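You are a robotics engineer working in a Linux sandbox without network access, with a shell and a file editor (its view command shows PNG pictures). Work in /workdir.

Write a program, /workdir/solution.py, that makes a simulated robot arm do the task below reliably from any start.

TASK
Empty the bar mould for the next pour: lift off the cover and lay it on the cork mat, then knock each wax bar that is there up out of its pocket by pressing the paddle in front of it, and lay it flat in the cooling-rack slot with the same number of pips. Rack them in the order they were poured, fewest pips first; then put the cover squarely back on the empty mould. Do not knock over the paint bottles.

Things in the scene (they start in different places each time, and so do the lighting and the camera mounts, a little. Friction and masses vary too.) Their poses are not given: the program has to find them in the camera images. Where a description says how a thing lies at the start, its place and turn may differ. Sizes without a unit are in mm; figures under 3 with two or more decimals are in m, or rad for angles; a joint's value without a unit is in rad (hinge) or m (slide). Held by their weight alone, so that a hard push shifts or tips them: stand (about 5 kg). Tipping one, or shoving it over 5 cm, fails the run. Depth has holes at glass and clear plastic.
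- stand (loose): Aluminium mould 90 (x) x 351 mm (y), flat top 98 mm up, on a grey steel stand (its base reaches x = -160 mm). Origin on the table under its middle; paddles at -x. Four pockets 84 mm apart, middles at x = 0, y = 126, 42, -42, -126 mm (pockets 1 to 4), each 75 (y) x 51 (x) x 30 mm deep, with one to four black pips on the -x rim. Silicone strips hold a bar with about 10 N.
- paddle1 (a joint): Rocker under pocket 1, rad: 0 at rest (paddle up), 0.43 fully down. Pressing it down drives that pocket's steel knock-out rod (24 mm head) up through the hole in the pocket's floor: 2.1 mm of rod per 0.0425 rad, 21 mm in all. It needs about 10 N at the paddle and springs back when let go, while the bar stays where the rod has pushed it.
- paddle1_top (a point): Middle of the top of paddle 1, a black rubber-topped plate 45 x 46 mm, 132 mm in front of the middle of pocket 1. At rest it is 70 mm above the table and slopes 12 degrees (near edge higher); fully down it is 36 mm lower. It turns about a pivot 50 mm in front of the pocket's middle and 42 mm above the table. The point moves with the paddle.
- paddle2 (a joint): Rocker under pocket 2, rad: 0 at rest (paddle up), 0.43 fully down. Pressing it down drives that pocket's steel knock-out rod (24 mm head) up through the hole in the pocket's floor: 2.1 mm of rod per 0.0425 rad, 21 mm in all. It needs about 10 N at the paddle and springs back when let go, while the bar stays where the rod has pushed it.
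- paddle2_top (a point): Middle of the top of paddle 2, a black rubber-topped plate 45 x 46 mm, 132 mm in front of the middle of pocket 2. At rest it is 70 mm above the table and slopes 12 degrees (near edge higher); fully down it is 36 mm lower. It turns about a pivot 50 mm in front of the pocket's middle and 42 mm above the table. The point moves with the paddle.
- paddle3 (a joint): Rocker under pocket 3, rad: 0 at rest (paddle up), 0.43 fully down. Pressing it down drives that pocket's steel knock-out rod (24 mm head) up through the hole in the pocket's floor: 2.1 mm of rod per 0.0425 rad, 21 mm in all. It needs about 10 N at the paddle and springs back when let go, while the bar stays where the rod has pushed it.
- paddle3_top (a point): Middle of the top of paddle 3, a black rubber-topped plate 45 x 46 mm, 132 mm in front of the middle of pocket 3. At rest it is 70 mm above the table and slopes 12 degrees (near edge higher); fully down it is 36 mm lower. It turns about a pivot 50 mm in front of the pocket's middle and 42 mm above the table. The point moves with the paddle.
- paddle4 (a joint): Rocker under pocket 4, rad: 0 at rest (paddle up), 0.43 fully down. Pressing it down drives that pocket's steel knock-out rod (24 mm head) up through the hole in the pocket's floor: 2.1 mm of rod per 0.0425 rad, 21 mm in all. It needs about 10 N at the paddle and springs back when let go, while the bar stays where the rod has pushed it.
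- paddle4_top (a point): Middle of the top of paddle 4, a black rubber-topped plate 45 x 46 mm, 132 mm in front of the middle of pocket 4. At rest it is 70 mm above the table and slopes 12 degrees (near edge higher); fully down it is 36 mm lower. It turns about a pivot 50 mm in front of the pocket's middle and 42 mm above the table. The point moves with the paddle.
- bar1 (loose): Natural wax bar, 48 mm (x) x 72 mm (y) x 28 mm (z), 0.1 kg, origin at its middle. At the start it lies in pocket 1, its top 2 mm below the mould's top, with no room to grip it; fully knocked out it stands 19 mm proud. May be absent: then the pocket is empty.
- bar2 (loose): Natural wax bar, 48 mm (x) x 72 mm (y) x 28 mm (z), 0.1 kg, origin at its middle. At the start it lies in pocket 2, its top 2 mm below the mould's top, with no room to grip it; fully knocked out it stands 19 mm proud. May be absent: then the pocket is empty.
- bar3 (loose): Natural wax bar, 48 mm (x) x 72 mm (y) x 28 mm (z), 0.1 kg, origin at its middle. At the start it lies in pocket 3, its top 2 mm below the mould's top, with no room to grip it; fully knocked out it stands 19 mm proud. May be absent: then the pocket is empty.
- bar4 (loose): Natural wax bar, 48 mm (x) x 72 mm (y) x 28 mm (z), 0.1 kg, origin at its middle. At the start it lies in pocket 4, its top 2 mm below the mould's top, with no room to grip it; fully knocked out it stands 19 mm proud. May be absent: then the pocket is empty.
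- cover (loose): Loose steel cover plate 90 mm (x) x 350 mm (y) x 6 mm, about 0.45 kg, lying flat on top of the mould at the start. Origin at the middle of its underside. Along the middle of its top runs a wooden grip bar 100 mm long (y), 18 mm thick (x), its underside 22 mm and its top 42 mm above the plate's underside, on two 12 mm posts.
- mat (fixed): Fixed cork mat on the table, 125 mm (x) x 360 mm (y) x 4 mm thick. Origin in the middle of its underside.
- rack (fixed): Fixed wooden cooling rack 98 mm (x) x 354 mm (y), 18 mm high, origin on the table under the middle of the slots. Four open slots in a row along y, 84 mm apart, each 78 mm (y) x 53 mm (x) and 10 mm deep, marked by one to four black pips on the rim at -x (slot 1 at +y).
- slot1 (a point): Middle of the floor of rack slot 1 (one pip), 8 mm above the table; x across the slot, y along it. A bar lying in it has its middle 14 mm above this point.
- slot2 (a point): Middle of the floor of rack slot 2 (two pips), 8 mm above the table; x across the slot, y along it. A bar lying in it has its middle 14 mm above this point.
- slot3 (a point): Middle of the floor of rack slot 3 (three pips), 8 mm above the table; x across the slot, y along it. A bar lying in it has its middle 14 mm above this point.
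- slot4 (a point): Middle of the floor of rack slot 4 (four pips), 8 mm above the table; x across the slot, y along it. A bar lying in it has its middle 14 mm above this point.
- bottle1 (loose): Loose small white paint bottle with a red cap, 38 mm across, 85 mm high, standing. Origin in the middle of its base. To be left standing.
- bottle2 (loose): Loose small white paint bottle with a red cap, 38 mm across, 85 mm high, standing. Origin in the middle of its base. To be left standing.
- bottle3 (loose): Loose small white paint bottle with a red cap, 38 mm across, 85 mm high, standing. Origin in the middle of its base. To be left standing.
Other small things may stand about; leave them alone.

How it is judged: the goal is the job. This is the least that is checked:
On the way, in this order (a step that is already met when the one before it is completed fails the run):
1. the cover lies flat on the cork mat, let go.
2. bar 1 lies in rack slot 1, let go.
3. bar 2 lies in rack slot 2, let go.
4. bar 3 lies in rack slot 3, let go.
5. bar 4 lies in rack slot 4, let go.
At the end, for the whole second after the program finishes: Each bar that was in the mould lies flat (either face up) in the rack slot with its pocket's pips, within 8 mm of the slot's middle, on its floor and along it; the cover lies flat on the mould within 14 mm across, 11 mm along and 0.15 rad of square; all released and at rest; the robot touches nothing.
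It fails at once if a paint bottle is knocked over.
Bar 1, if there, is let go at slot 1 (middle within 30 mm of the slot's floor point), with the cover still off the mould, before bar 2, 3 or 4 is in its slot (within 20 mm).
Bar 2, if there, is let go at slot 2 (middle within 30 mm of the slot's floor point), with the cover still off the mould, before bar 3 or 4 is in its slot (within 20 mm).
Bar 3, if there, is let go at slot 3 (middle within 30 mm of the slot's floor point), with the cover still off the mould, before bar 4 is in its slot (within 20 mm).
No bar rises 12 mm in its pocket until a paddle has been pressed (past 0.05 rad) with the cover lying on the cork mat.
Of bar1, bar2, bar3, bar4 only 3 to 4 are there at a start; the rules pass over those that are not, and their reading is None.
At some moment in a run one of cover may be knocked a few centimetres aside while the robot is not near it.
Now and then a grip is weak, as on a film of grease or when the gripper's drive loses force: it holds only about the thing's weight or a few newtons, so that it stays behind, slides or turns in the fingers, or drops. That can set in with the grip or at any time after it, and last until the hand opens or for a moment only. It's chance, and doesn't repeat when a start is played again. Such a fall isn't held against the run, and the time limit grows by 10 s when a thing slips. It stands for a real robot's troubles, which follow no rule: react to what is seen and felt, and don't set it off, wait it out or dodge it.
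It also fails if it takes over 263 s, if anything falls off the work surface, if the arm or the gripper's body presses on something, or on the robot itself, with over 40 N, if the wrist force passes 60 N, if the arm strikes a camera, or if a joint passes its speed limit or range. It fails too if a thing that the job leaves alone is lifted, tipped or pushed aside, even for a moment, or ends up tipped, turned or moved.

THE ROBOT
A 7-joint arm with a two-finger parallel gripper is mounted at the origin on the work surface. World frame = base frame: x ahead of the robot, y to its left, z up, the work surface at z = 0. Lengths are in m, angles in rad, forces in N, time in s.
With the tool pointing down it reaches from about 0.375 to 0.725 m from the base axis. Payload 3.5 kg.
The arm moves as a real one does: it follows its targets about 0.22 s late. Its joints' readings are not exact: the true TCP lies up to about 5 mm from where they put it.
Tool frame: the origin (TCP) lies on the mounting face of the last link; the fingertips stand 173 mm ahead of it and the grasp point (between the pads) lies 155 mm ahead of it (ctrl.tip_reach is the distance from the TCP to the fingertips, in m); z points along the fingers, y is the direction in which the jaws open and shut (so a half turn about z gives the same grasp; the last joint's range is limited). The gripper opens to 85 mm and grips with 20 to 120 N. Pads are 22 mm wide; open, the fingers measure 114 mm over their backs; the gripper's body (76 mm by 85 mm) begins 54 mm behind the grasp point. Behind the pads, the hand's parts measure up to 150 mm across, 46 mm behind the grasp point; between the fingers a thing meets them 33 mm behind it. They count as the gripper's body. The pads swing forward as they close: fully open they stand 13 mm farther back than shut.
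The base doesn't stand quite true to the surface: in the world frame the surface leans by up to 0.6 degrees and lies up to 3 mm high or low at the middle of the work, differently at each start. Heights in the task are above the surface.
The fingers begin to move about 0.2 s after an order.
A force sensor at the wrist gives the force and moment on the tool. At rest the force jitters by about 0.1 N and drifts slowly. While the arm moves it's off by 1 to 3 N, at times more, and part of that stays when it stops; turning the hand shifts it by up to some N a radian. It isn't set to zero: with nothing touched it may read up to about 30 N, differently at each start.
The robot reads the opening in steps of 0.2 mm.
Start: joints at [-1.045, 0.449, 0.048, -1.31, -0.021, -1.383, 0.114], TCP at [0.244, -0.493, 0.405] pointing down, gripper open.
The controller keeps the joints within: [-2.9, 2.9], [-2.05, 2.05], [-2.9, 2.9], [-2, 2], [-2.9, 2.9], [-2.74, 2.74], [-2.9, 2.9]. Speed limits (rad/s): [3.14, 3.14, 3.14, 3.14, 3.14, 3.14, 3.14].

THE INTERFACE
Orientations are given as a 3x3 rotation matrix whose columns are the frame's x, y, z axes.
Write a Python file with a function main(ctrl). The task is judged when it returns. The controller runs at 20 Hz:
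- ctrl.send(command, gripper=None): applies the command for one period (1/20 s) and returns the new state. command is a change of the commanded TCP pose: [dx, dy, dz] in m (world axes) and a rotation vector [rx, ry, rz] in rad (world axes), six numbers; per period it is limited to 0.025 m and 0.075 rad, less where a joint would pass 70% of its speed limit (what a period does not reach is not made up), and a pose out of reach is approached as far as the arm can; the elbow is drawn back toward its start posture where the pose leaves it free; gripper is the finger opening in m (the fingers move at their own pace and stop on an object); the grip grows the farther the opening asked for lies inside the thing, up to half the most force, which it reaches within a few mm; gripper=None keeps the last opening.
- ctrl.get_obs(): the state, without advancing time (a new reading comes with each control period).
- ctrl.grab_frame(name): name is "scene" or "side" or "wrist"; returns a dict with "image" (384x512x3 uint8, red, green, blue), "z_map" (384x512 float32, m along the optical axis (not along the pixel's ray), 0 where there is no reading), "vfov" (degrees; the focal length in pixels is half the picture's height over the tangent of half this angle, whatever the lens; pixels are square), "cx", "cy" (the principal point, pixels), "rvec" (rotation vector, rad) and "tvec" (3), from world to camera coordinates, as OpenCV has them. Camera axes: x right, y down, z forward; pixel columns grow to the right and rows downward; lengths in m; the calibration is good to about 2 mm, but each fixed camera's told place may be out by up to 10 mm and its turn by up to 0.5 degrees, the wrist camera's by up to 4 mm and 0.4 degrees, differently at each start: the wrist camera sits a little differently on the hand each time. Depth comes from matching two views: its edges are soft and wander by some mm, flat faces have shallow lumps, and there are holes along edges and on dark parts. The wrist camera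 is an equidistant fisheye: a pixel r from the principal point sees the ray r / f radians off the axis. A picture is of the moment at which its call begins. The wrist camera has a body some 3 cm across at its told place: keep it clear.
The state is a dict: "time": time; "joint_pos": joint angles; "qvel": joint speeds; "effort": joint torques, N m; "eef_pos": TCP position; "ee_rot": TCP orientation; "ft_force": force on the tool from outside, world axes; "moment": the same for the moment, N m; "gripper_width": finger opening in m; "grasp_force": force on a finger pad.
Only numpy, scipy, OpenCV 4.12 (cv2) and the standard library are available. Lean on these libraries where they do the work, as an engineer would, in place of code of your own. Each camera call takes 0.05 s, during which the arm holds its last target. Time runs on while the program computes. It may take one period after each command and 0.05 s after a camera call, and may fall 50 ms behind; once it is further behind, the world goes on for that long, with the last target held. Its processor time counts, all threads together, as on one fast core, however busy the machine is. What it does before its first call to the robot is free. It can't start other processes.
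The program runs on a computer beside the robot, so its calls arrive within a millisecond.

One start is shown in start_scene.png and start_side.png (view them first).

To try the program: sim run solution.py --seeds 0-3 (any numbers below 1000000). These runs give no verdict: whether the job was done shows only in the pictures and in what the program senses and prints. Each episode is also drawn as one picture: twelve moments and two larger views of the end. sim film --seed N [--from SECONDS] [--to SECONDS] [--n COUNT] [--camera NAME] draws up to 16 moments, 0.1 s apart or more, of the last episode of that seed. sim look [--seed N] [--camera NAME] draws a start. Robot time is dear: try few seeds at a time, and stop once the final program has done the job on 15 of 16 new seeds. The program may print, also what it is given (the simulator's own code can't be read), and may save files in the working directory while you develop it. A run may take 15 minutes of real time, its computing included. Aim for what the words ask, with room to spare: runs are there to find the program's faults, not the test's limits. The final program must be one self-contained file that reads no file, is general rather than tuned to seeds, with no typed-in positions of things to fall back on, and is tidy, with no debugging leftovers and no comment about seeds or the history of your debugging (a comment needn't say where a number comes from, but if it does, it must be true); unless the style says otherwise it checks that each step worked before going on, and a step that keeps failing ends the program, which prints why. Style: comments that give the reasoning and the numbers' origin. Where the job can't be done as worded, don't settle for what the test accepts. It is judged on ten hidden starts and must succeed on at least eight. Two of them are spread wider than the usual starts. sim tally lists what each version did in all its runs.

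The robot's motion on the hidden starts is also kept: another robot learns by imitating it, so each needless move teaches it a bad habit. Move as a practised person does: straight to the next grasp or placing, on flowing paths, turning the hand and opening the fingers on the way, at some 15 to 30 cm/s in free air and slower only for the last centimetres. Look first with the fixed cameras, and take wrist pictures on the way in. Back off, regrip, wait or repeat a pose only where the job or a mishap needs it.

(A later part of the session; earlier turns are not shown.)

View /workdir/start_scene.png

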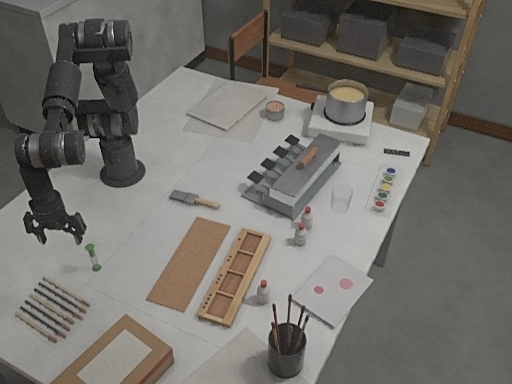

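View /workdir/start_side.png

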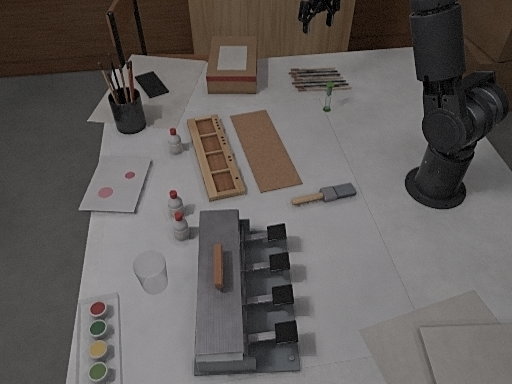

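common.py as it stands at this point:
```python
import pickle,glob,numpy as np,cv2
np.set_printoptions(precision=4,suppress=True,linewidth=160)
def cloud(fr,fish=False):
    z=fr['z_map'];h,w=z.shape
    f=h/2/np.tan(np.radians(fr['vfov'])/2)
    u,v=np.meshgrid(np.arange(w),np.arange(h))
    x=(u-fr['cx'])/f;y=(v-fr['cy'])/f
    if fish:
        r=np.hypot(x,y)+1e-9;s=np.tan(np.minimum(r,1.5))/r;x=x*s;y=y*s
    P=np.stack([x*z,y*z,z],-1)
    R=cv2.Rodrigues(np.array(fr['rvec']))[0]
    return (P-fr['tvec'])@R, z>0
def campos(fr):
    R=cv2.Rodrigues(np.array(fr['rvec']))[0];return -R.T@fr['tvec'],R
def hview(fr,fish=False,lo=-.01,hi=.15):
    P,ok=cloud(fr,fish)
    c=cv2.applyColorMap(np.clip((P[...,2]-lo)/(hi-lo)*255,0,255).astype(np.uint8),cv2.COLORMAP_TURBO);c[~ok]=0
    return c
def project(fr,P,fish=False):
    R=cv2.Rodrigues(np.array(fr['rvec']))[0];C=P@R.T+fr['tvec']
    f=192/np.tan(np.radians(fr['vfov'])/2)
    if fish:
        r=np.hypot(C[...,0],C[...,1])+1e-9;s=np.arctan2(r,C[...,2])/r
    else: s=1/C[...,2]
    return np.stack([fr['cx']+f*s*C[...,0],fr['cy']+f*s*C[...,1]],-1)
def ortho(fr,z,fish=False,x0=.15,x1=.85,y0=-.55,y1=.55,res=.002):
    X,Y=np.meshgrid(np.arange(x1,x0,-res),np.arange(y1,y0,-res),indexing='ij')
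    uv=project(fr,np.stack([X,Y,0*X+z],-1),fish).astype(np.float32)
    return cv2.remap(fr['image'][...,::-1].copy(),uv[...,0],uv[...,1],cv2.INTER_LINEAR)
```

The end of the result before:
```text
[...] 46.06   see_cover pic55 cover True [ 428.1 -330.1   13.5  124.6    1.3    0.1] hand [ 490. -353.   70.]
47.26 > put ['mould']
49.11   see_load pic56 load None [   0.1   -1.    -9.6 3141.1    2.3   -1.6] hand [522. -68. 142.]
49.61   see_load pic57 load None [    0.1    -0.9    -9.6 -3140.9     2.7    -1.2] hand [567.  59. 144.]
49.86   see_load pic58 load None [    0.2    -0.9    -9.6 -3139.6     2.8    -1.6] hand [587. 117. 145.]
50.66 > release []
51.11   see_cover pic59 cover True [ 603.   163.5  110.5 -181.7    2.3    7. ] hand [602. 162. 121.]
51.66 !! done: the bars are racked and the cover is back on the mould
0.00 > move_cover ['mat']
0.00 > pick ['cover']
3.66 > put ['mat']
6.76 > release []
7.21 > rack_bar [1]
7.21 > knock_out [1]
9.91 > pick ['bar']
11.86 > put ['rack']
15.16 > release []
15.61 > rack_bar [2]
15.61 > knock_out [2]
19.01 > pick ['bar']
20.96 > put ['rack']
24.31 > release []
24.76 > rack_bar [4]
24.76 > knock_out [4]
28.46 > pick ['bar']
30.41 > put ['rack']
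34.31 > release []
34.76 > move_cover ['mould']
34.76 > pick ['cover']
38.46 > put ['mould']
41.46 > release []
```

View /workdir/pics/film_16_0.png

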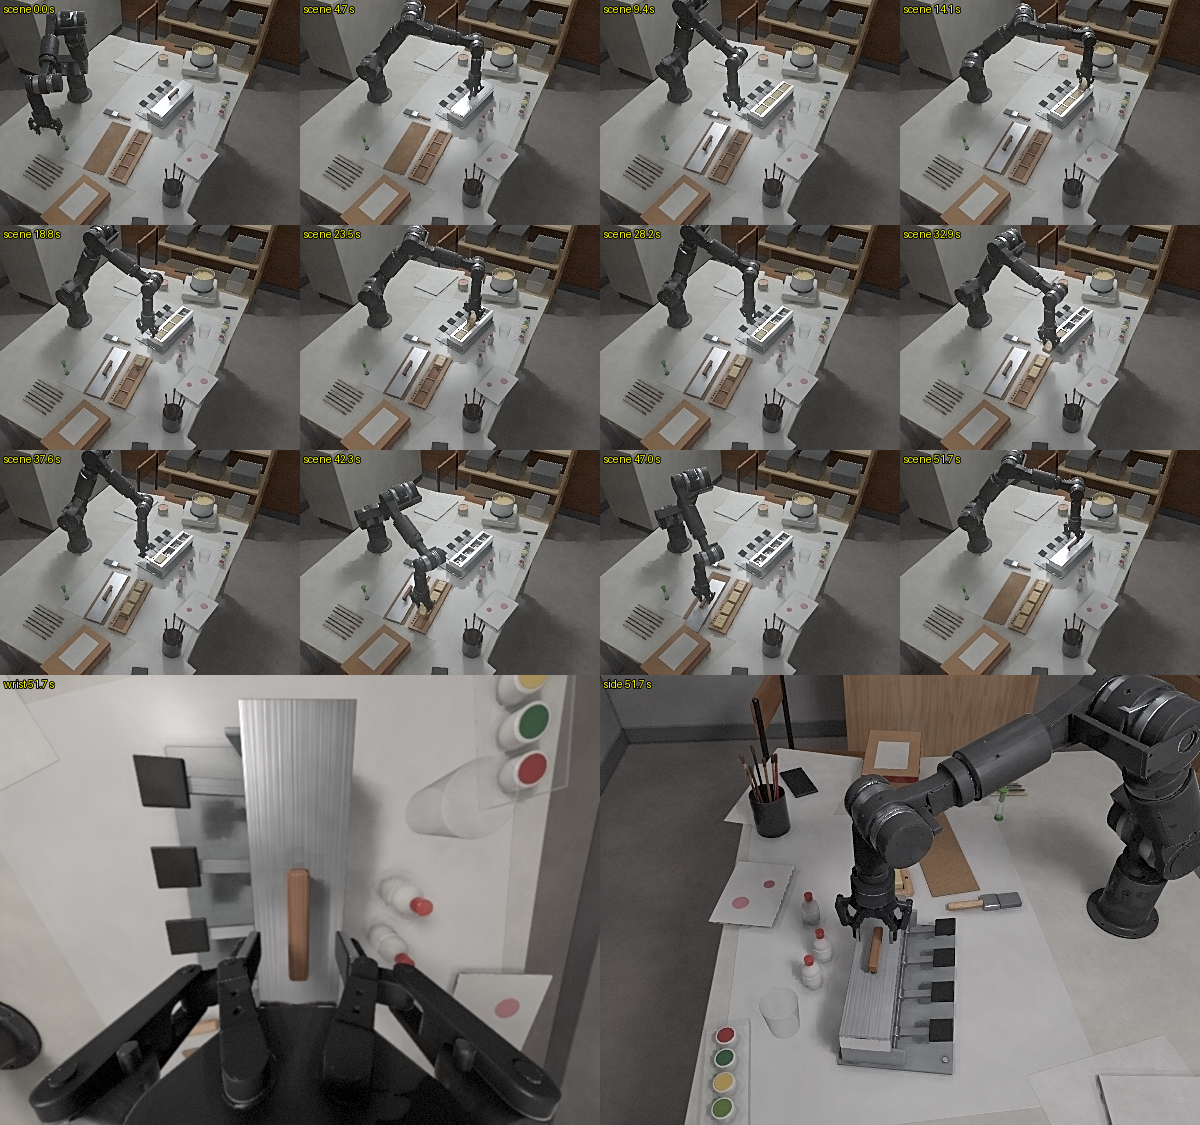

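```bash
cd /workdir; cat > rec.py <<'E'
import pickle,sys
for t in ('072015_6702','071937_6703'):
    u=pickle._Unpickler(open(f'runs/{t}.pkl','rb'))
    try:u.load()
    except Exception as e:pass
    log=(u.metastack[0] if u.metastack else u.stack)[0];print(len(log));pickle.dump(log,open(f'runs/{t}.log','wb'))
E
python3 rec.py; rm runs/*.pkl
cat > show.py <<'E'
import sys,glob
from common import *
log=pickle.load(open(glob.glob(f'runs/{sys.argv[1]}*.log')[0],'rb'));a,b=map(float,sys.argv[2:4]);st=int(sys.argv[4]) if len(sys.argv)>4 else 1
f0=log[0][0]['ft_force'];pv=None
for i,(o,c,g,x) in enumerate(log):
    tip=o['eef_pos']+o['ee_rot'][:,2]*.1734
    if a<=o['time']<=b and x and i%st==0:print('%.2f'%o['time'],(tip*1000).round(1),'tgt',(x[0][:3]*1000).round(1),'sag',(x[1]*1000).round(1),'F',(o['ft_force']-f0).round(1),'w %.1f f %.0f'%(o['gripper_width']*1000,o['grasp_force']),g,'v %.0f'%(np.linalg.norm(tip-pv[0])/(o['time']-pv[1])*1000) if pv else '')
    pv=tip,o['time']
E
python3 show.py 072015 36.5 45.4
```

```text
969
794
36.51 [ 505.1 -108.8  107. ] tgt [486.  -52.6 117.8] sag [-2.6 -0.6  0.  -4.3  0.   1.3] F [ 1.  -1.3 -0.4] w 59.9 f 0 0.0 v 227
36.56 [500.9 -97.  110. ] tgt [482.3 -39.9 119.8] sag [-2.6 -0.6  0.  -4.3  0.1  1.3] F [-0.1 -2.7 -0.1] w 59.9 f 0 0.0 v 259
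36.61 [497.1 -82.7 112.9] tgt [478.5 -27.1 121.4] sag [-2.6 -0.6  0.  -4.3  0.1  1.3] F [-0.2 -0.2 -1. ] w 54.2 f 0 0.0 v 300
36.66 [493.4 -68.3 115.6] tgt [474.7 -14.3 122.6] sag [-2.6 -0.6  0.1 -4.3  0.1  1.3] F [-0.5 -0.8 -0.8] w 46.7 f 0 0.0 v 302
36.71 [489.8 -53.8 117.9] tgt [471.   -1.5 122.9] sag [-2.6 -0.6  0.1 -4.3  0.1  1.3] F [-0.7  0.6 -0.8] w 39.3 f 0 0.0 v 304
36.76 [486.  -40.9 119.9] tgt [467.3  11.1 121.6] sag [-2.6 -0.6  0.1 -4.3  0.2  1.3] F [-1.2 -0.5  0.2] w 31.8 f 0 0.0 v 271
36.81 [482.1 -28.1 121.3] tgt [463.7  23.4 119. ] sag [-2.6 -0.6  0.1 -4.3  0.2  1.3] F [-0.8 -1.   0.2] w 24.2 f 0 0.0 v 270
36.91 [474.6  -3.5 121.9] tgt [456.6  45.  110.5] sag [-2.6 -0.6  0.1 -4.2  0.2  1.3] F [ 0.   0.5 -0.9] w 9.2 f 0 0.0 v 257
36.96 [471.4   6.5 121.1] tgt [454.   52.6 104.7] sag [-2.6 -0.6  0.1 -4.2  0.2  1.3] F [-0.1 -0.6  0.9] w 1.7 f 0 0.0 v 211
37.01 [468.   16.8 118.7] tgt [452.   58.1  98.3] sag [-2.6 -0.6  0.1 -4.2  0.2  1.3] F [ 0.8 -0.8  0.6] w 0.0 f 0 0.0 v 222
37.06 [464.4  27.5 115.1] tgt [450.6  61.8  92. ] sag [-2.6 -0.6  0.1 -4.2  0.2  1.3] F [-0.3 -1.3  0.3] w 0.0 f 0 0.0 v 237
37.11 [461.1  38.3 110.8] tgt [449.6  63.6  86.1] sag [-2.6 -0.6  0.1 -4.2  0.2  1.3] F [-1.3  0.3  0. ] w 0.0 f 0 0.0 v 241
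37.16 [458.7  46.2 106.6] tgt [449.5  63.7  80.7] sag [-2.6 -0.6  0.1 -4.2  0.2  1.3] F [-0.8  0.1  0.6] w 0.0 f 0 0.0 v 186
37.21 [456.6  52.3 101.5] tgt [449.3  63.7  75.6] sag [-2.6 -0.6  0.1 -4.2  0.2  1.3] F [-0.5 -0.7 -0. ] w 0.0 f 0 0.0 v 165
37.26 [454.9  56.8  96.1] tgt [449.   63.8  70.9] sag [-2.6 -0.6  0.1 -4.2  0.2  1.3] F [-0.9 -0.4  0.8] w 0.0 f 0 0.0 v 144
37.31 [453.6  60.   90.5] tgt [448.7  63.9  66.5] sag [-2.6 -0.6  0.1 -4.2  0.2  1.3] F [-0.3 -0.9  0.1] w 0.0 f 0 0.0 v 131
37.36 [452.6  62.   84.8] tgt [448.3  64.   62.5] sag [-2.6 -0.6  0.1 -4.2  0.2  1.3] F [-0.   0.1  0.6] w 0.0 f 0 0.0 v 122
37.41 [451.7  62.8  79.4] tgt [447.9  64.1  58.5] sag [-2.6 -0.6  0.1 -4.2  0.2  1.3] F [-0.1 -0.2 -0.1] w 0.0 f 0 0.0 v 113
37.46 [450.9  63.2  74.2] tgt [447.5  64.2  54.7] sag [-2.6 -0.6  0.1 -4.2  0.2  1.3] F [-0.6 -0.9  4.1] w 0.0 f 3 0.0 v 105
37.51 [449.6  63.4  69.6] tgt [447.2  64.2  51.4] sag [-2.6 -0.6  0.1 -4.2  0.2  1.3] F [-1.  -0.3  3.5] w 0.0 f 2 0.0 v 95
37.56 [448.7  63.6  65.1] tgt [447.   64.3  48.6] sag [-2.6 -0.6  0.1 -4.2  0.2  1.3] F [-1.4  0.5  3.9] w 0.0 f 2 0.0 v 92
37.61 [448.   63.8  60.8] tgt [446.8  64.4  46.2] sag [-2.6 -0.6  0.1 -4.2  0.2  1.3] F [-2.5  0.5  3.7] w 0.0 f 2 0.0 v 87
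37.66 [447.5  63.9  56.9] tgt [446.7  64.4  44.3] sag [-2.6 -0.6  0.1 -4.2  0.2  1.3] F [-3.4  0.4  4.9] w 0.0 f 2 0.0 v 79
37.71 [447.3  63.9  53.6] tgt [446.7  64.4  43.1] sag [-2.6 -0.6  0.1 -4.2  0.2  1.3] F [-2.7  0.9  5.2] w -0.0 f 3 0.0 v 68
37.76 [447.2  64.   50.7] tgt [446.7  64.4  42.3] sag [-2.6 -0.6  0.1 -4.2  0.2  1.3] F [-2.8  0.5  5.2] w -0.0 f 3 0.0 v 58
37.81 [447.1  64.   48.3] tgt [446.7  64.4  41.7] sag [-2.6 -0.6  0.1 -4.2  0.2  1.3] F [-2.6  1.1  5.3] w -0.0 f 3 0.0 v 47
37.86 [447.1  64.   46.5] tgt [446.7  64.4  41.3] sag [-2.6 -0.6  0.1 -4.2  0.2  1.3] F [-2.4  0.5  5.3] w -0.0 f 3 0.0 v 37
37.91 [447.1  64.   45. ] tgt [446.7  64.4  41.1] sag [-2.6 -0.6  0.1 -4.2  0.2  1.3] F [-1.9  0.2  5.5] w -0.0 f 3 0.0 v 29
37.96 [447.1  64.   43.9] tgt [446.7  64.4  41.1] sag [-2.6 -0.6  0.1 -4.2  0.2  1.3] F [-1.2  0.5  5.2] w -0.0 f 3 0.0 v 22
38.01 [447.2  64.   43.1] tgt [446.7  64.4  41.1] sag [-2.6 -0.6  0.1 -4.2  0.2  1.3] F [-1.4  0.9  5.3] w -0.0 f 3 0.0 v 16
38.06 [447.2  64.   42.6] tgt [446.7  64.4  41.1] sag [-2.6 -0.6  0.1 -4.2  0.2  1.3] F [-1.5  1.   5. ] w -0.0 f 3 0.0 v 11
38.11 [447.2  64.   42.2] tgt [447.3  64.   45.2] sag [-2.6 -0.6  0.1 -4.2  0.2  1.3] F [-1.4  0.4  5.4] w -0.0 f 3 0.0 v 7
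38.16 [447.2  64.   42.1] tgt [447.6  64.   48.6] sag [-2.6 -0.6  0.1 -4.2  0.2  1.3] F [-0.9  0.5  4.7] w -0.0 f 3 0.0 v 2
38.21 [447.2  64.   42.1] tgt [448.   63.9  53.5] sag [-2.6 -0.6  0.1 -4.2  0.2  1.3] F [-0.9  0.9  4.7] w -0.0 f 2 0.0 v 1
38.26 [447.2  63.9  42.7] tgt [448.4  63.9  58.9] sag [-2.6 -0.6  0.1 -4.2  0.2  1.3] F [-1.2  1.4  1.1] w -0.0 f 1 0.0 v 11
38.31 [447.1  63.9  44.9] tgt [448.8  63.8  65.2] sag [-2.6 -0.6  0.1 -4.2  0.2  1.3] F [-0.9  1.8  1. ] w -0.0 f 1 0.068 v 46
38.36 [447.1  63.7  48.6] tgt [449.2  63.7  72.6] sag [-2.6 -0.6  0.1 -4.1  0.2  1.4] F [-1.5  0.9  1.4] w -0.0 f 1 0.068 v 74
38.41 [447.3  63.4  53.4] tgt [449.5  63.7  79.2] sag [-2.6 -0.6  0.1 -4.   0.1  1.4] F [-1.   0.1  1. ] w -0.0 f 1 0.068 v 95
38.46 [447.9  63.3  59. ] tgt [449.6  63.7  85.2] sag [-2.6 -0.7  0.1 -4.   0.   1.5] F [-0.8  0.2  1.1] w 0.0 f 0 0.068 v 113
38.56 [450.2  63.1  71. ] tgt [451.9  64.7  98.4] sag [-2.6 -0.7  0.1 -3.9 -0.1  1.6] F [-0.2 -0.8  1.1] w 13.4 f 0 0.068 v 123
38.61 [450.4  63.   76.3] tgt [455.3  64.8 106.2] sag [-2.6 -0.7  0.1 -4.  -0.   1.6] F [-0.7  0.1 -0.7] w 20.8 f 0 0.068 v 106
38.66 [450.8  62.5  82.5] tgt [460.4  64.6 114.3] sag [-2.6 -0.7  0.1 -4.   0.1  1.5] F [-1.2 -0.5 -0.5] w 28.3 f 0 0.068 v 125
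38.71 [451.7  61.9  89.7] tgt [467.6  63.9 122.1] sag [-2.6 -0.8  0.1 -4.   0.1  1.5] F [-0.1 -1.4 -0.6] w 35.8 f 0 0.068 v 145
38.76 [454.   62.3  97.3] tgt [476.9  62.9 129. ] sag [-2.6 -0.8  0.1 -4.1  0.1  1.6] F [-0.3 -0.8  0.1] w 43.2 f 0 0.068 v 158
38.81 [458.3  63.6 105. ] tgt [487.9  60.8 134.5] sag [-2.6 -0.9  0.1 -4.1  0.1  1.6] F [-1.  -0.6 -0.1] w 50.7 f 0 0.068 v 179
38.86 [464.   65.  112.5] tgt [500.   58.6 138.1] sag [-2.6 -0.9  0.1 -4.1  0.1  1.6] F [-1.8  1.8  0.7] w 58.0 f 0 0.068 v 191
38.91 [471.3  64.5 119.6] tgt [512.6  56.2 140.3] sag [-2.6 -0.9  0.1 -4.1  0.1  1.6] F [-1.1 -0.3 -0.5] w 65.3 f 0 0.068 v 203
38.96 [480.3  63.  126.7] tgt [525.6  53.7 141.3] sag [-2.5 -0.8  0.1 -4.   0.1  1.6] F [-0.6  0.1  0.9] w 67.9 f 0 0.068 v 231
39.06 [500.7  59.8 136.2] tgt [551.3  47.9 141. ] sag [-2.5 -0.8  0.1 -4.   0.1  1.6] F [-0.1  0.1  0. ] w 68.1 f 0 0.068 v 227
39.11 [509.7  58.2 139. ] tgt [561.3  45.6 139.5] sag [-2.5 -0.8  0.1 -3.9  0.1  1.6] F [-2.1 -0.2 -0.7] w 68.1 f 0 0.068 v 191
39.21 [532.7  54.1 141.9] tgt [574.7  42.  133.4] sag [-2.5 -0.8  0.2 -3.9  0.2  1.6] F [-1.   0.  -0.2] w 68.1 f 0 0.068 v 236
39.26 [543.   51.7 142. ] tgt [578.1  40.9 128.8] sag [-2.5 -0.8  0.2 -3.8  0.2  1.6] F [-0.4 -0.5 -0.5] w 68.1 f 0 0.068 v 212
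39.31 [552.5  49.6 140.8] tgt [579.1  40.7 123.3] sag [-2.5 -0.8  0.2 -3.8  0.2  1.6] F [-0.6 -0.1  0. ] w 68.1 f 0 0.068 v 196
39.36 [561.8  47.4 138.2] tgt [579.1  40.6 117.3] sag [-2.5 -0.7  0.2 -3.7  0.2  1.6] F [-0.7  0.1  0.8] w 68.1 f 0 0.068 v 198
39.41 [568.7  44.7 134.6] tgt [579.2  40.6 112.3] sag [-2.5 -0.7  0.3 -3.7  0.4  1.6] F [-0.1 -0.8  0.4] w 68.1 f 0 0.068 v 165
39.46 [573.   41.5 130.2] tgt [579.2  40.6 108.2] sag [-2.5 -0.6  0.3 -3.7  0.7  1.6] F [-0.9 -1.3  0.6] w 68.1 f 0 0.068 v 138
39.51 [575.6  40.7 125.5] tgt [579.2  40.6 105.1] sag [-2.5 -0.7  0.3 -3.8  1.1  1.6] F [-0.6 -0.4 -0.3] w 68.1 f 0 0.068 v 110
39.56 [576.6  40.4 120.5] tgt [579.2  40.6 103. ] sag [-2.5 -0.7  0.3 -3.9  1.5  1.6] F [-0.3 -0.5 -0.5] w 68.1 f 0 0.068 v 101
39.61 [577.6  40.3 115.9] tgt [579.2  40.6 102. ] sag [-2.5 -0.8  0.3 -3.9  1.9  1.6] F [-0.1  0.3  0.1] w 68.1 f 0 0.068 v 94
39.66 [578.3  40.3 112. ] tgt [579.2  40.6 101.9] sag [-2.5 -0.8  0.3 -3.9  2.1  1.7] F [-0.6 -0.3 -0.2] w 68.1 f 0 0.068 v 80
39.71 [578.9  40.4 109. ] tgt [579.2  40.6 101.9] sag [-2.5 -0.9  0.3 -3.9  2.3  1.7] F [ 0.2 -0.8 -0.7] w 68.1 f 0 0.068 v 62
39.76 [579.4  40.5 106.8] tgt [579.2  40.6 101.9] sag [-2.5 -0.9  0.4 -3.8  2.5  1.7] F [-0.9 -1.  -0. ] w 68.1 f 0 0.068 v 44
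39.81 [579.7  40.7 105.4] tgt [579.2  40.6 101.9] sag [-2.4 -0.9  0.4 -3.8  2.6  1.7] F [-1.1 -0.9 -0.4] w 68.1 f 0 0.038 v 30
39.86 [579.9  40.8 104.3] tgt [579.2  40.6 101.9] sag [-2.4 -0.9  0.4 -3.8  2.6  1.7] F [-0.7 -0.2 -0.1] w 68.1 f 0 0.038 v 21
39.91 [580.1  41.1 103.7] tgt [579.2  40.6 101.9] sag [-2.4 -0.9  0.4 -3.8  2.6  1.7] F [-0.6 -0.6  0.4] w 68.1 f 0 0.038 v 15
39.96 [580.2  41.4 103.2] tgt [579.2  40.6 101.9] sag [-2.4 -0.9  0.4 -3.8  2.6  1.7] F [-0.9 -0.1 -0.3] w 68.1 f 0 0.038 v 11
40.01 [580.3  41.7 102.9] tgt [579.2  40.6 101.9] sag [-2.4 -0.9  0.4 -3.8  2.6  1.7] F [-0.7 -0.5 -0.4] w 62.2 f 0 0.038 v 9
40.06 [580.3  42.1 102.7] tgt [579.2  40.6 101.9] sag [-2.4 -0.9  0.4 -3.8  2.6  1.7] F [-0.8 -0.3 -0.5] w 55.0 f 0 0.038 v 9
40.11 [580.7  42.5 102.7] tgt [579.2  40.6 101.9] sag [-2.4 -0.9  0.4 -3.8  2.6  1.7] F [ 1.6 -1.9  3.3] w 47.5 f 14 0.038 v 10
40.16 [580.9  42.4 102.7] tgt [579.2  40.6 101.9] sag [-2.4 -0.9  0.4 -3.8  2.6  1.7] F [1.6 0.5 2.1] w 46.6 f 63 0.038 v 5
40.21 [581.   42.4 102.7] tgt [579.2  40.6 101.9] sag [-2.4 -0.9  0.4 -3.8  2.6  1.7] F [1.6 0.7 2.4] w 46.6 f 63 0.038 v 1
40.26 [580.9  42.3 102.6] tgt [579.2  40.6 102.9] sag [-2.4 -0.9  0.4 -3.8  2.6  1.7] F [1.7 1.2 2.6] w 46.6 f 63 0.038 v 2
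40.31 [580.8  42.2 102.5] tgt [579.2  40.6 104.9] sag [-2.3 -0.8  0.5 -3.5  2.8  1.6] F [2.1 1.6 2. ] w 46.6 f 63 0.038 v 4
40.36 [580.8  42.2 102.4] tgt [579.2  40.6 107.9] sag [-2.2 -0.7  0.5 -3.3  2.9  1.5] F [2.4 2.1 1.8] w 46.6 f 63 0.038 v 2
40.41 [580.6  42.1 102.4] tgt [579.2  40.6 111.9] sag [-2.  -0.5  0.6 -3.1  3.   1.3] F [2.9 2.9 0.7] w 46.6 f 62 0.038 v 4
40.46 [579.9  42.  102.4] tgt [579.2  40.6 116.9] sag [-1.9 -0.4  0.5 -3.   3.1  1.2] F [ 5.8  2.9 -2. ] w 46.6 f 62 0.038 v 15
40.51 [579.   41.3 103.2] tgt [579.2  39.3 122.3] sag [-1.9 -0.3  0.5 -2.8  3.   1.1] F [ 5.5  0.1 -4.8] w 46.6 f 62 0.038 v 28
40.56 [578.1  40.6 105.4] tgt [579.1  35.8 126.7] sag [-1.9 -0.3  0.5 -2.8  2.8  1.1] F [ 4.7  1.7 -5.8] w 46.6 f 62 0.038 v 50
40.61 [577.8  40.4 108.7] tgt [578.9  30.1 130.1] sag [-2.  -0.3  0.5 -3.   2.4  1.2] F [ 4.4  3.4 -6.2] w 46.6 f 62 0.038 v 66
40.66 [577.9  40.2 112.6] tgt [578.7  22.  132.5] sag [-2.  -0.3  0.5 -3.2  2.1  1.2] F [ 4.8  6.7 -2.1] w 46.6 f 63 0.038 v 78
40.71 [577.   38.6 116.5] tgt [578.4  11.8 133.9] sag [-2.1 -0.3  0.4 -3.3  1.8  1.2] F [-0.8 -0.  -0.1] w 46.6 f 63 0.038 v 88
40.76 [576.6  33.  120.2] tgt [578.1  -0.7 134.3] sag [-2.1 -0.3  0.4 -3.2  1.5  1.2] F [-0.3 -0.2 -0.6] w 46.6 f 63 0.038 v 134
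40.81 [577.   26.7 123.6] tgt [577.7 -14.2 134.2] sag [-2.2 -0.3  0.4 -3.1  1.2  1.3] F [-0.6 -0.1 -0.5] w 46.6 f 63 0.038 v 144
40.86 [577.2  18.6 126.3] tgt [577.4 -27.7 134.2] sag [-2.2 -0.3  0.3 -3.   1.   1.3] F [-1.1  0.  -0.2] w 46.6 f 63 0.038 v 170
40.91 [577.2   9.  128. ] tgt [577.  -41.2 133.9] sag [-2.3 -0.3  0.2 -3.   0.9  1.3] F [-0.3 -0.1 -1.2] w 46.6 f 63 0.038 v 196
40.96 [577.1  -1.9 129. ] tgt [576.7 -54.6 133.1] sag [-2.3 -0.3  0.2 -3.   0.8  1.3] F [-0.1 -1.  -1. ] w 46.6 f 63 0.038 v 219
41.01 [577.  -13.8 129.6] tgt [576.3 -68.  132. ] sag [-2.3 -0.3  0.1 -2.9  0.7  1.3] F [-0.5  0.2 -1.1] w 46.6 f 63 0.038 v 239
41.06 [576.8 -26.3 130. ] tgt [576.  -81.4 130.5] sag [-2.3 -0.3  0.1 -2.9  0.6  1.3] F [-1.3 -1.  -1.6] w 46.6 f 63 0.038 v 250
41.11 [576.7 -39.2 130.6] tgt [575.6 -94.7 128.5] sag [-2.3 -0.3  0.  -2.9  0.6  1.3] F [-1.2 -0.6 -0.8] w 46.6 f 63 0.038 v 257
41.16 [576.7 -52.2 131. ] tgt [ 575.3 -108.   126.2] sag [-2.3 -0.3  0.  -2.9  0.5  1.3] F [-0.3 -0.9 -0.4] w 46.6 f 63 0.038 v 261
41.21 [576.3 -65.5 130.5] tgt [ 574.9 -121.2  123.6] sag [-2.3 -0.3 -0.  -2.8  0.5  1.3] F [-1.  -0.2 -0.2] w 46.6 f 63 0.038 v 266
41.26 [575.6 -78.9 129.2] tgt [ 574.6 -134.5  121.1] sag [-2.3 -0.3 -0.  -2.8  0.5  1.3] F [ 0.1 -0.6 -0.3] w 46.6 f 63 0.038 v 270
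41.31 [574.9 -92.5 127.6] tgt [ 574.2 -147.7  118.5] sag [-2.3 -0.3 -0.  -2.8  0.4  1.3] F [ 0.5  0.1 -1. ] w 46.6 f 63 0.038 v 274
41.36 [ 574.4 -106.2  125.7] tgt [ 573.9 -161.   116. ] sag [-2.3 -0.3 -0.  -2.8  0.4  1.3] F [-1.3 -0.9 -1.1] w 46.6 f 63 0.038 v 277
41.41 [ 574.  -119.6  123.5] tgt [ 573.5 -174.2  113.4] sag [-2.4 -0.3 -0.  -2.9  0.3  1.3] F [-0.1 -0.4 -1.8] w 46.6 f 63 0.038 v 271
41.46 [ 573.7 -132.7  121.2] tgt [ 573.2 -187.5  110.8] sag [-2.4 -0.3 -0.  -2.9  0.3  1.3] F [ 0.4 -1.1 -2.9] w 46.6 f 63 0.038 v 268
41.51 [ 573.3 -145.9  118.8] tgt [ 572.8 -200.7  108.3] sag [-2.4 -0.3 -0.  -2.9  0.3  1.3] F [-0.9 -0.6 -1.4] w 46.6 f 63 0.038 v 268
41.56 [ 573.  -159.1  116.3] tgt [ 572.5 -214.   105.7] sag [-2.4 -0.3 -0.  -2.9  0.2  1.3] F [-0.5 -1.2 -0.3] w 46.6 f 63 0.038 v 268
41.61 [ 572.7 -172.3  113.8] tgt [ 572.1 -227.2  103.2] sag [-2.4 -0.3 -0.  -2.9  0.2  1.3] F [ 0.3 -1.4 -1. ] w 46.6 f 63 0.038 v 268
41.71 [ 572.3 -198.6  108.9] tgt [ 571.4 -253.7   98.1] sag [-2.4 -0.3 -0.  -3.   0.1  1.3] F [ 0.4 -1.3 -2.2] w 46.6 f 63 0.038 v 268
41.76 [ 571.5 -211.3  106.8] tgt [ 571.2 -267.3   95.5] sag [-2.4 -0.3 -0.  -3.   0.1  1.3] F [-0.3  0.7 -1. ] w 46.6 f 63 0.038 v 258
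41.81 [ 571.  -223.6  104.5] tgt [ 570.9 -280.9   93. ] sag [-2.4 -0.3 -0.  -3.1  0.1  1.3] F [-1.7 -0.7 -1.5] w 46.6 f 63 0.038 v 252
41.86 [ 571.  -235.8  101.8] tgt [ 570.6 -294.4   90.5] sag [-2.4 -0.3 -0.  -3.1  0.1  1.3] F [-1.9 -1.  -0.4] w 46.6 f 63 0.038 v 249
41.91 [ 571.4 -248.9   99.1] tgt [ 570.3 -308.    88. ] sag [-2.5 -0.3 -0.  -3.1  0.   1.3] F [-0.6 -1.  -0.5] w 46.6 f 63 0.038 v 267
41.96 [ 571.2 -263.4   96.5] tgt [ 570.1 -321.6   85.5] sag [-2.5 -0.3 -0.  -3.2  0.   1.3] F [-0.9 -1.6 -1.2] w 46.6 f 63 0.038 v 296
42.01 [ 571.  -277.7   93.9] tgt [ 569.8 -335.1   82.9] sag [-2.5 -0.3 -0.  -3.2 -0.   1.3] F [ 0.1 -0.8 -1.6] w 46.6 f 63 0.038 v 289
42.06 [ 570.7 -291.5   91.3] tgt [ 569.4 -348.4   80.4] sag [-2.5 -0.3 -0.  -3.2 -0.   1.3] F [ 1.2 -0.3 -0.7] w 46.6 f 63 0.038 v 282
42.11 [ 570.4 -305.2   88.7] tgt [ 569.1 -361.6   77.8] sag [-2.5 -0.3 -0.  -3.2 -0.   1.3] F [-1.2 -0.2 -0.1] w 46.6 f 63 0.038 v 279
42.21 [ 569.6 -332.2   83.6] tgt [ 568.5 -381.9   70.3] sag [-2.5 -0.3 -0.  -3.2 -0.1  1.3] F [ 1.9  0.4 -0.9] w 46.6 f 63 0.038 v 274
42.26 [ 568.1 -344.9   81.4] tgt [ 568.5 -388.7   66.2] sag [-2.5 -0.3 -0.  -3.3 -0.1  1.3] F [ 0.2 -0.4 -0. ] w 46.6 f 63 0.038 v 261
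42.31 [ 567.1 -357.1   78.5] tgt [ 568.5 -393.2   61.8] sag [-2.5 -0.3 -0.  -3.3 -0.1  1.3] F [-0.4 -1.7 -0.1] w 46.6 f 63 0.038 v 252
42.36 [ 567.  -367.9   74.8] tgt [ 568.6 -395.6   57.1] sag [-2.5 -0.3 -0.  -3.4 -0.2  1.3] F [ 0.3 -1.5 -1.6] w 46.6 f 63 0.038 v 228
42.46 [ 566.2 -384.4   66.7] tgt [ 569.  -395.7   48.1] sag [-2.6 -0.3 -0.1 -3.5 -0.2  1.3] F [-1.1 -2.2 -2.2] w 46.6 f 63 0.038 v 184
42.51 [ 566.  -389.1   63.1] tgt [ 569.2 -395.5   44.5] sag [-2.7 -0.4 -0.1 -3.8 -0.3  1.4] F [-1.  -1.7 -0.7] w 46.6 f 63 0.038 v 118
42.56 [ 566.5 -391.9   58.9] tgt [ 569.2 -395.4   41.3] sag [-2.7 -0.4 -0.1 -3.8 -0.3  1.4] F [-1.4 -1.1 -1. ] w 46.6 f 63 0.038 v 100
42.61 [ 567.3 -393.5   54.5] tgt [ 569.3 -395.3   38.6] sag [-2.7 -0.4 -0.1 -3.8 -0.3  1.4] F [-0.5 -0.7 -0.6] w 46.6 f 63 0.038 v 95
42.66 [ 568.1 -394.2   50.4] tgt [ 569.3 -395.2   36.4] sag [-2.7 -0.4 -0.1 -3.8 -0.3  1.4] F [ 0.  -0.9 -1.2] w 46.6 f 63 0.038 v 86
42.71 [ 568.9 -394.7   46.9] tgt [ 569.3 -395.1   34.7] sag [-2.7 -0.4 -0.1 -3.8 -0.3  1.4] F [-0.4 -0.8 -0.5] w 46.6 f 63 0.038 v 73
42.76 [ 569.7 -395.1   44. ] tgt [ 569.3 -395.    33.5] sag [-2.7 -0.4 -0.1 -3.8 -0.3  1.4] F [-0.5 -0.7 -1.2] w 46.6 f 63 0.038 v 61
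42.81 [ 570.5 -395.4   41.6] tgt [ 569.3 -395.    32.4] sag [-2.7 -0.4 -0.1 -3.8 -0.3  1.4] F [ 0.1 -0.  -1. ] w 46.6 f 63 0.038 v 51
42.86 [ 571.  -395.4   39.5] tgt [ 569.3 -395.    31.3] sag [-2.7 -0.4 -0.1 -3.8 -0.3  1.4] F [-0.3 -0.4 -1. ] w 46.6 f 63 0.038 v 43
42.91 [ 571.3 -395.1   37.4] tgt [ 569.3 -395.    30.2] sag [-2.7 -0.4 -0.1 -3.8 -0.3  1.4] F [-0.5 -0.2 -1.7] w 46.6 f 63 0.038 v 41
42.96 [ 571.5 -394.6   35.6] tgt [ 569.3 -395.    29.1] sag [-2.7 -0.4 -0.1 -3.8 -0.3  1.4] F [-0.5 -0.6 -1.3] w 46.6 f 63 0.038 v 38
43.01 [ 571.7 -394.1   34. ] tgt [ 569.3 -395.    28. ] sag [-2.7 -0.4 -0.1 -3.8 -0.3  1.4] F [-0.8 -0.4 -0.9] w 46.6 f 63 0.038 v 34
43.06 [ 572.  -393.6   32.6] tgt [ 569.3 -395.    26.9] sag [-2.7 -0.4 -0.1 -3.8 -0.3  1.4] F [-1.   1.2 11.2] w 46.6 f 65 0.038 v 30
43.16 [ 571.9 -393.9   32.4] tgt [ 572.  -393.6   36.6] sag [-2.7 -0.4 -0.1 -3.8 -0.3  1.4] F [-0.6  1.8 14.7] w 46.6 f 65 0.038 v 4
43.21 [ 571.9 -393.9   32.4] tgt [ 572.  -393.6   39.6] sag [-2.5 -0.3  0.  -3.5 -0.1  1.4] F [-0.5  1.8 14.6] w 46.6 f 65 0.038 v 0
43.26 [ 571.9 -393.9   32.5] tgt [ 572.  -393.7   43.5] sag [-2.4 -0.2  0.1 -3.3  0.1  1.5] F [-0.1  1.5  9.2] w 46.6 f 64 0.038 v 2
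43.31 [ 571.9 -393.9   32.8] tgt [ 572.  -393.7   48.5] sag [-2.3 -0.2  0.1 -3.1  0.3  1.5] F [ 0.6 -1.6 -1. ] w 46.6 f 63 0.038 v 6
43.36 [ 570.8 -393.3   33.9] tgt [ 572.  -393.8   54.5] sag [-2.2 -0.1  0.1 -3.   0.4  1.5] F [-0.9 -0.1 -1.4] w 46.6 f 63 0.038 v 32
43.46 [ 570.2 -392.4   40.5] tgt [ 571.1 -394.3   61. ] sag [-2.2 -0.1  0.1 -2.9  0.3  1.4] F [-0.7 -0.2 -1.4] w 46.6 f 63 0.038 v 67
43.51 [ 570.9 -392.8   44.9] tgt [ 570.6 -394.6   61.4] sag [-2.3 -0.   0.1 -2.9 -0.1  1.2] F [-0.5 -0.4 -1. ] w 46.6 f 63 0.038 v 89
43.56 [ 571.5 -393.1   49.3] tgt [ 570.1 -394.8   60.1] sag [-2.4  0.   0.1 -2.8 -0.4  0.9] F [ 0.3  0.1 -1.1] w 46.6 f 63 0.038 v 89
43.61 [ 571.9 -393.7   53.1] tgt [ 569.6 -395.    57.2] sag [-2.4  0.1  0.  -2.7 -0.6  0.8] F [-0.4 -0.8 -0.5] w 46.6 f 63 0.038 v 77
43.71 [ 571.5 -394.8   56.6] tgt [ 569.1 -395.2   47.9] sag [-2.3  0.1 -0.1 -2.6 -0.7  0.7] F [-0.4 -0.6 -1. ] w 46.6 f 63 0.038 v 37
43.76 [ 571.2 -395.4   56.9] tgt [ 569.2 -395.2   44.2] sag [-2.3  0.1 -0.1 -2.5 -0.6  0.7] F [-0.9 -0.3 -0.2] w 46.6 f 63 0.038 v 14
43.81 [ 571.2 -395.9   56.2] tgt [ 569.2 -395.3   41.1] sag [-2.3  0.1 -0.1 -2.5 -0.6  0.7] F [-0.5 -0.9 -0.4] w 46.6 f 63 0.038 v 18
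43.86 [ 571.3 -396.4   54.7] tgt [ 569.2 -395.3   38.4] sag [-2.3  0.1 -0.1 -2.5 -0.6  0.7] F [-1.  -0.6 -0.2] w 46.6 f 63 0.038 v 32
43.91 [ 571.3 -396.5   52. ] tgt [ 569.2 -395.4   36.3] sag [-2.3  0.1 -0.1 -2.5 -0.6  0.7] F [-0.1 -0.9 -0.4] w 46.6 f 63 0.038 v 55
43.96 [ 571.  -396.4   48.5] tgt [ 569.2 -395.4   34.6] sag [-2.3  0.1 -0.1 -2.5 -0.6  0.7] F [-0.5 -0.6 -0.6] w 46.6 f 63 0.038 v 70
44.01 [ 570.7 -396.2   45. ] tgt [ 569.2 -395.5   33.4] sag [-2.3  0.1 -0.1 -2.5 -0.6  0.7] F [-0.7 -0.8 -0.8] w 46.6 f 63 0.038 v 69
44.06 [ 570.5 -396.1   42. ] tgt [ 569.2 -395.5   32.3] sag [-2.3  0.1 -0.1 -2.5 -0.6  0.7] F [-0.5 -1.  -1.2] w 46.6 f 63 0.038 v 62
44.11 [ 570.4 -396.    39.4] tgt [ 569.2 -395.5   31.2] sag [-2.3  0.1 -0.1 -2.5 -0.6  0.7] F [-0.3 -0.8 -1. ] w 46.6 f 63 0.038 v 52
44.16 [ 570.3 -395.9   37.2] tgt [ 569.2 -395.5   30.1] sag [-2.3  0.1 -0.1 -2.5 -0.6  0.7] F [-0.6 -0.2 -0.9] w 46.6 f 63 0.038 v 43
44.21 [ 570.3 -396.    35.4] tgt [ 569.2 -395.5   29. ] sag [-2.3  0.1 -0.1 -2.5 -0.6  0.7] F [-0.3 -0.6 -1.1] w 46.6 f 63 0.038 v 36
44.26 [ 570.2 -395.9   33.8] tgt [ 569.2 -395.5   27.9] sag [-2.3  0.1 -0.1 -2.5 -0.6  0.7] F [-0.3 -0.7 -1.2] w 46.6 f 63 0.038 v 32
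44.31 [ 570.2 -395.9   32.4] tgt [ 569.2 -395.5   26.8] sag [-2.3  0.1 -0.1 -2.5 -0.6  0.7] F [-0.3 -0.1 -0.8] w 46.6 f 63 0.038 v 29
44.36 [ 570.  -396.1   31.1] tgt [ 569.2 -395.5   25.7] sag [-2.3  0.1 -0.1 -2.5 -0.6  0.7] F [-1.1 -0.6 -1.3] w 46.6 f 63 0.038 v 27
44.41 [ 569.9 -396.2   29.8] tgt [ 569.2 -395.5   24.8] sag [-2.3  0.1 -0.1 -2.5 -0.6  0.7] F [-1.  -0.5 -1.3] w 46.6 f 63 0.038 v 25
44.46 [ 569.8 -396.3   28.6] tgt [ 569.2 -395.5   24. ] sag [-2.3  0.1 -0.1 -2.5 -0.6  0.7] F [-0.7 -0.  -1.4] w 46.6 f 63 0.038 v 24
44.51 [ 569.8 -396.3   27.5] tgt [ 569.2 -395.5   23.3] sag [-2.3  0.1 -0.1 -2.5 -0.6  0.7] F [-0.2 -0.2 -1.2] w 46.6 f 63 0.038 v 22
44.56 [ 569.7 -396.3   26.5] tgt [ 569.2 -395.5   22.7] sag [-2.3  0.1 -0.1 -2.5 -0.6  0.7] F [-0.7 -0.5 -0.7] w 46.6 f 63 0.038 v 21
44.61 [ 569.7 -396.4   25.5] tgt [ 569.2 -395.5   22.2] sag [-2.3  0.1 -0.1 -2.5 -0.6  0.7] F [-0.5 -1.  -0.4] w 46.6 f 63 0.038 v 19
44.66 [ 569.6 -396.4   24.7] tgt [ 569.2 -395.5   21.8] sag [-2.3  0.1 -0.1 -2.5 -0.6  0.7] F [ 0.  -0.6 -0.9] w 46.6 f 63 0.038 v 16
44.71 [ 569.6 -396.4   24. ] tgt [ 569.2 -395.5   21.4] sag [-2.3  0.1 -0.1 -2.5 -0.6  0.7] F [-0.6 -0.7 -1.1] w 46.6 f 63 0.038 v 14
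44.76 [ 569.6 -396.4   23.4] tgt [ 569.2 -395.5   21. ] sag [-2.3  0.1 -0.1 -2.5 -0.6  0.7] F [-0.8 -0.6 -1.2] w 46.6 f 63 0.038 v 12
44.81 [ 569.6 -396.4   22.9] tgt [ 569.2 -395.5   20.6] sag [-2.3  0.1 -0.1 -2.5 -0.6  0.7] F [-0.5 -0.3 -0.1] w 46.6 f 63 0.038 v 11
44.86 [ 569.6 -396.4   22.8] tgt [ 569.2 -395.5   20.2] sag [-2.3  0.1 -0.1 -2.5 -0.6  0.7] F [-0.4  0.2  4.4] w 46.6 f 63 0.038 v 2
44.91 [ 569.6 -396.4   22.7] tgt [ 569.6 -396.4   23.8] sag [-2.3  0.1 -0.1 -2.5 -0.6  0.7] F [0.  0.7 5.5] w 46.6 f 64 0.06 v 0
44.96 [ 569.6 -396.4   22.7] tgt [ 569.6 -396.4   23.8] sag [-2.3  0.1 -0.1 -2.5 -0.6  0.7] F [-0.7  1.2  6.5] w 46.6 f 64 0.06 v 0
45.01 [ 569.5 -396.5   22.7] tgt [ 569.6 -396.4   23.8] sag [-2.3  0.1 -0.1 -2.5 -0.6  0.7] F [0.1 0.5 5.8] w 46.6 f 64 0.06 v 2
45.06 [ 569.4 -396.7   22.7] tgt [ 569.6 -396.4   23.8] sag [-2.3  0.1 -0.1 -2.5 -0.6  0.7] F [-0.4  0.3  5.5] w 46.6 f 64 0.06 v 4
45.11 [ 569.  -397.    22.4] tgt [ 569.6 -396.4   23.8] sag [-2.3  0.1 -0.1 -2.5 -0.6  0.7] F [-0.7 -0.9 -0.3] w 52.5 f 0 0.06 v 12
45.16 [ 568.5 -397.2   22.4] tgt [ 569.6 -396.4   25. ] sag [-2.3  0.1 -0.1 -2.5 -0.6  0.7] F [-0.7 -0.8 -0.1] w 59.1 f 0 0.06 v 11
45.21 [ 568.4 -397.4   22.7] tgt [ 569.5 -396.4   27.5] sag [-2.4  0.  -0.2 -2.7 -0.6  0.8] F [-0.5 -0.9  0.1] w 59.9 f 0 0.06 v 9
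45.26 [ 568.4 -397.7   23.1] tgt [ 569.5 -396.5   31.3] sag [-2.5 -0.1 -0.2 -2.8 -0.7  0.8] F [-0.5 -0.8 -0.2] w 59.9 f 0 0.06 v 10
45.31 [ 568.3 -397.6   23.6] tgt [ 569.5 -396.5   36.3] sag [-2.5 -0.2 -0.2 -3.  -0.7  0.9] F [-0.9 -0.2 -0.3] w 59.9 f 0 0.06 v 10
```

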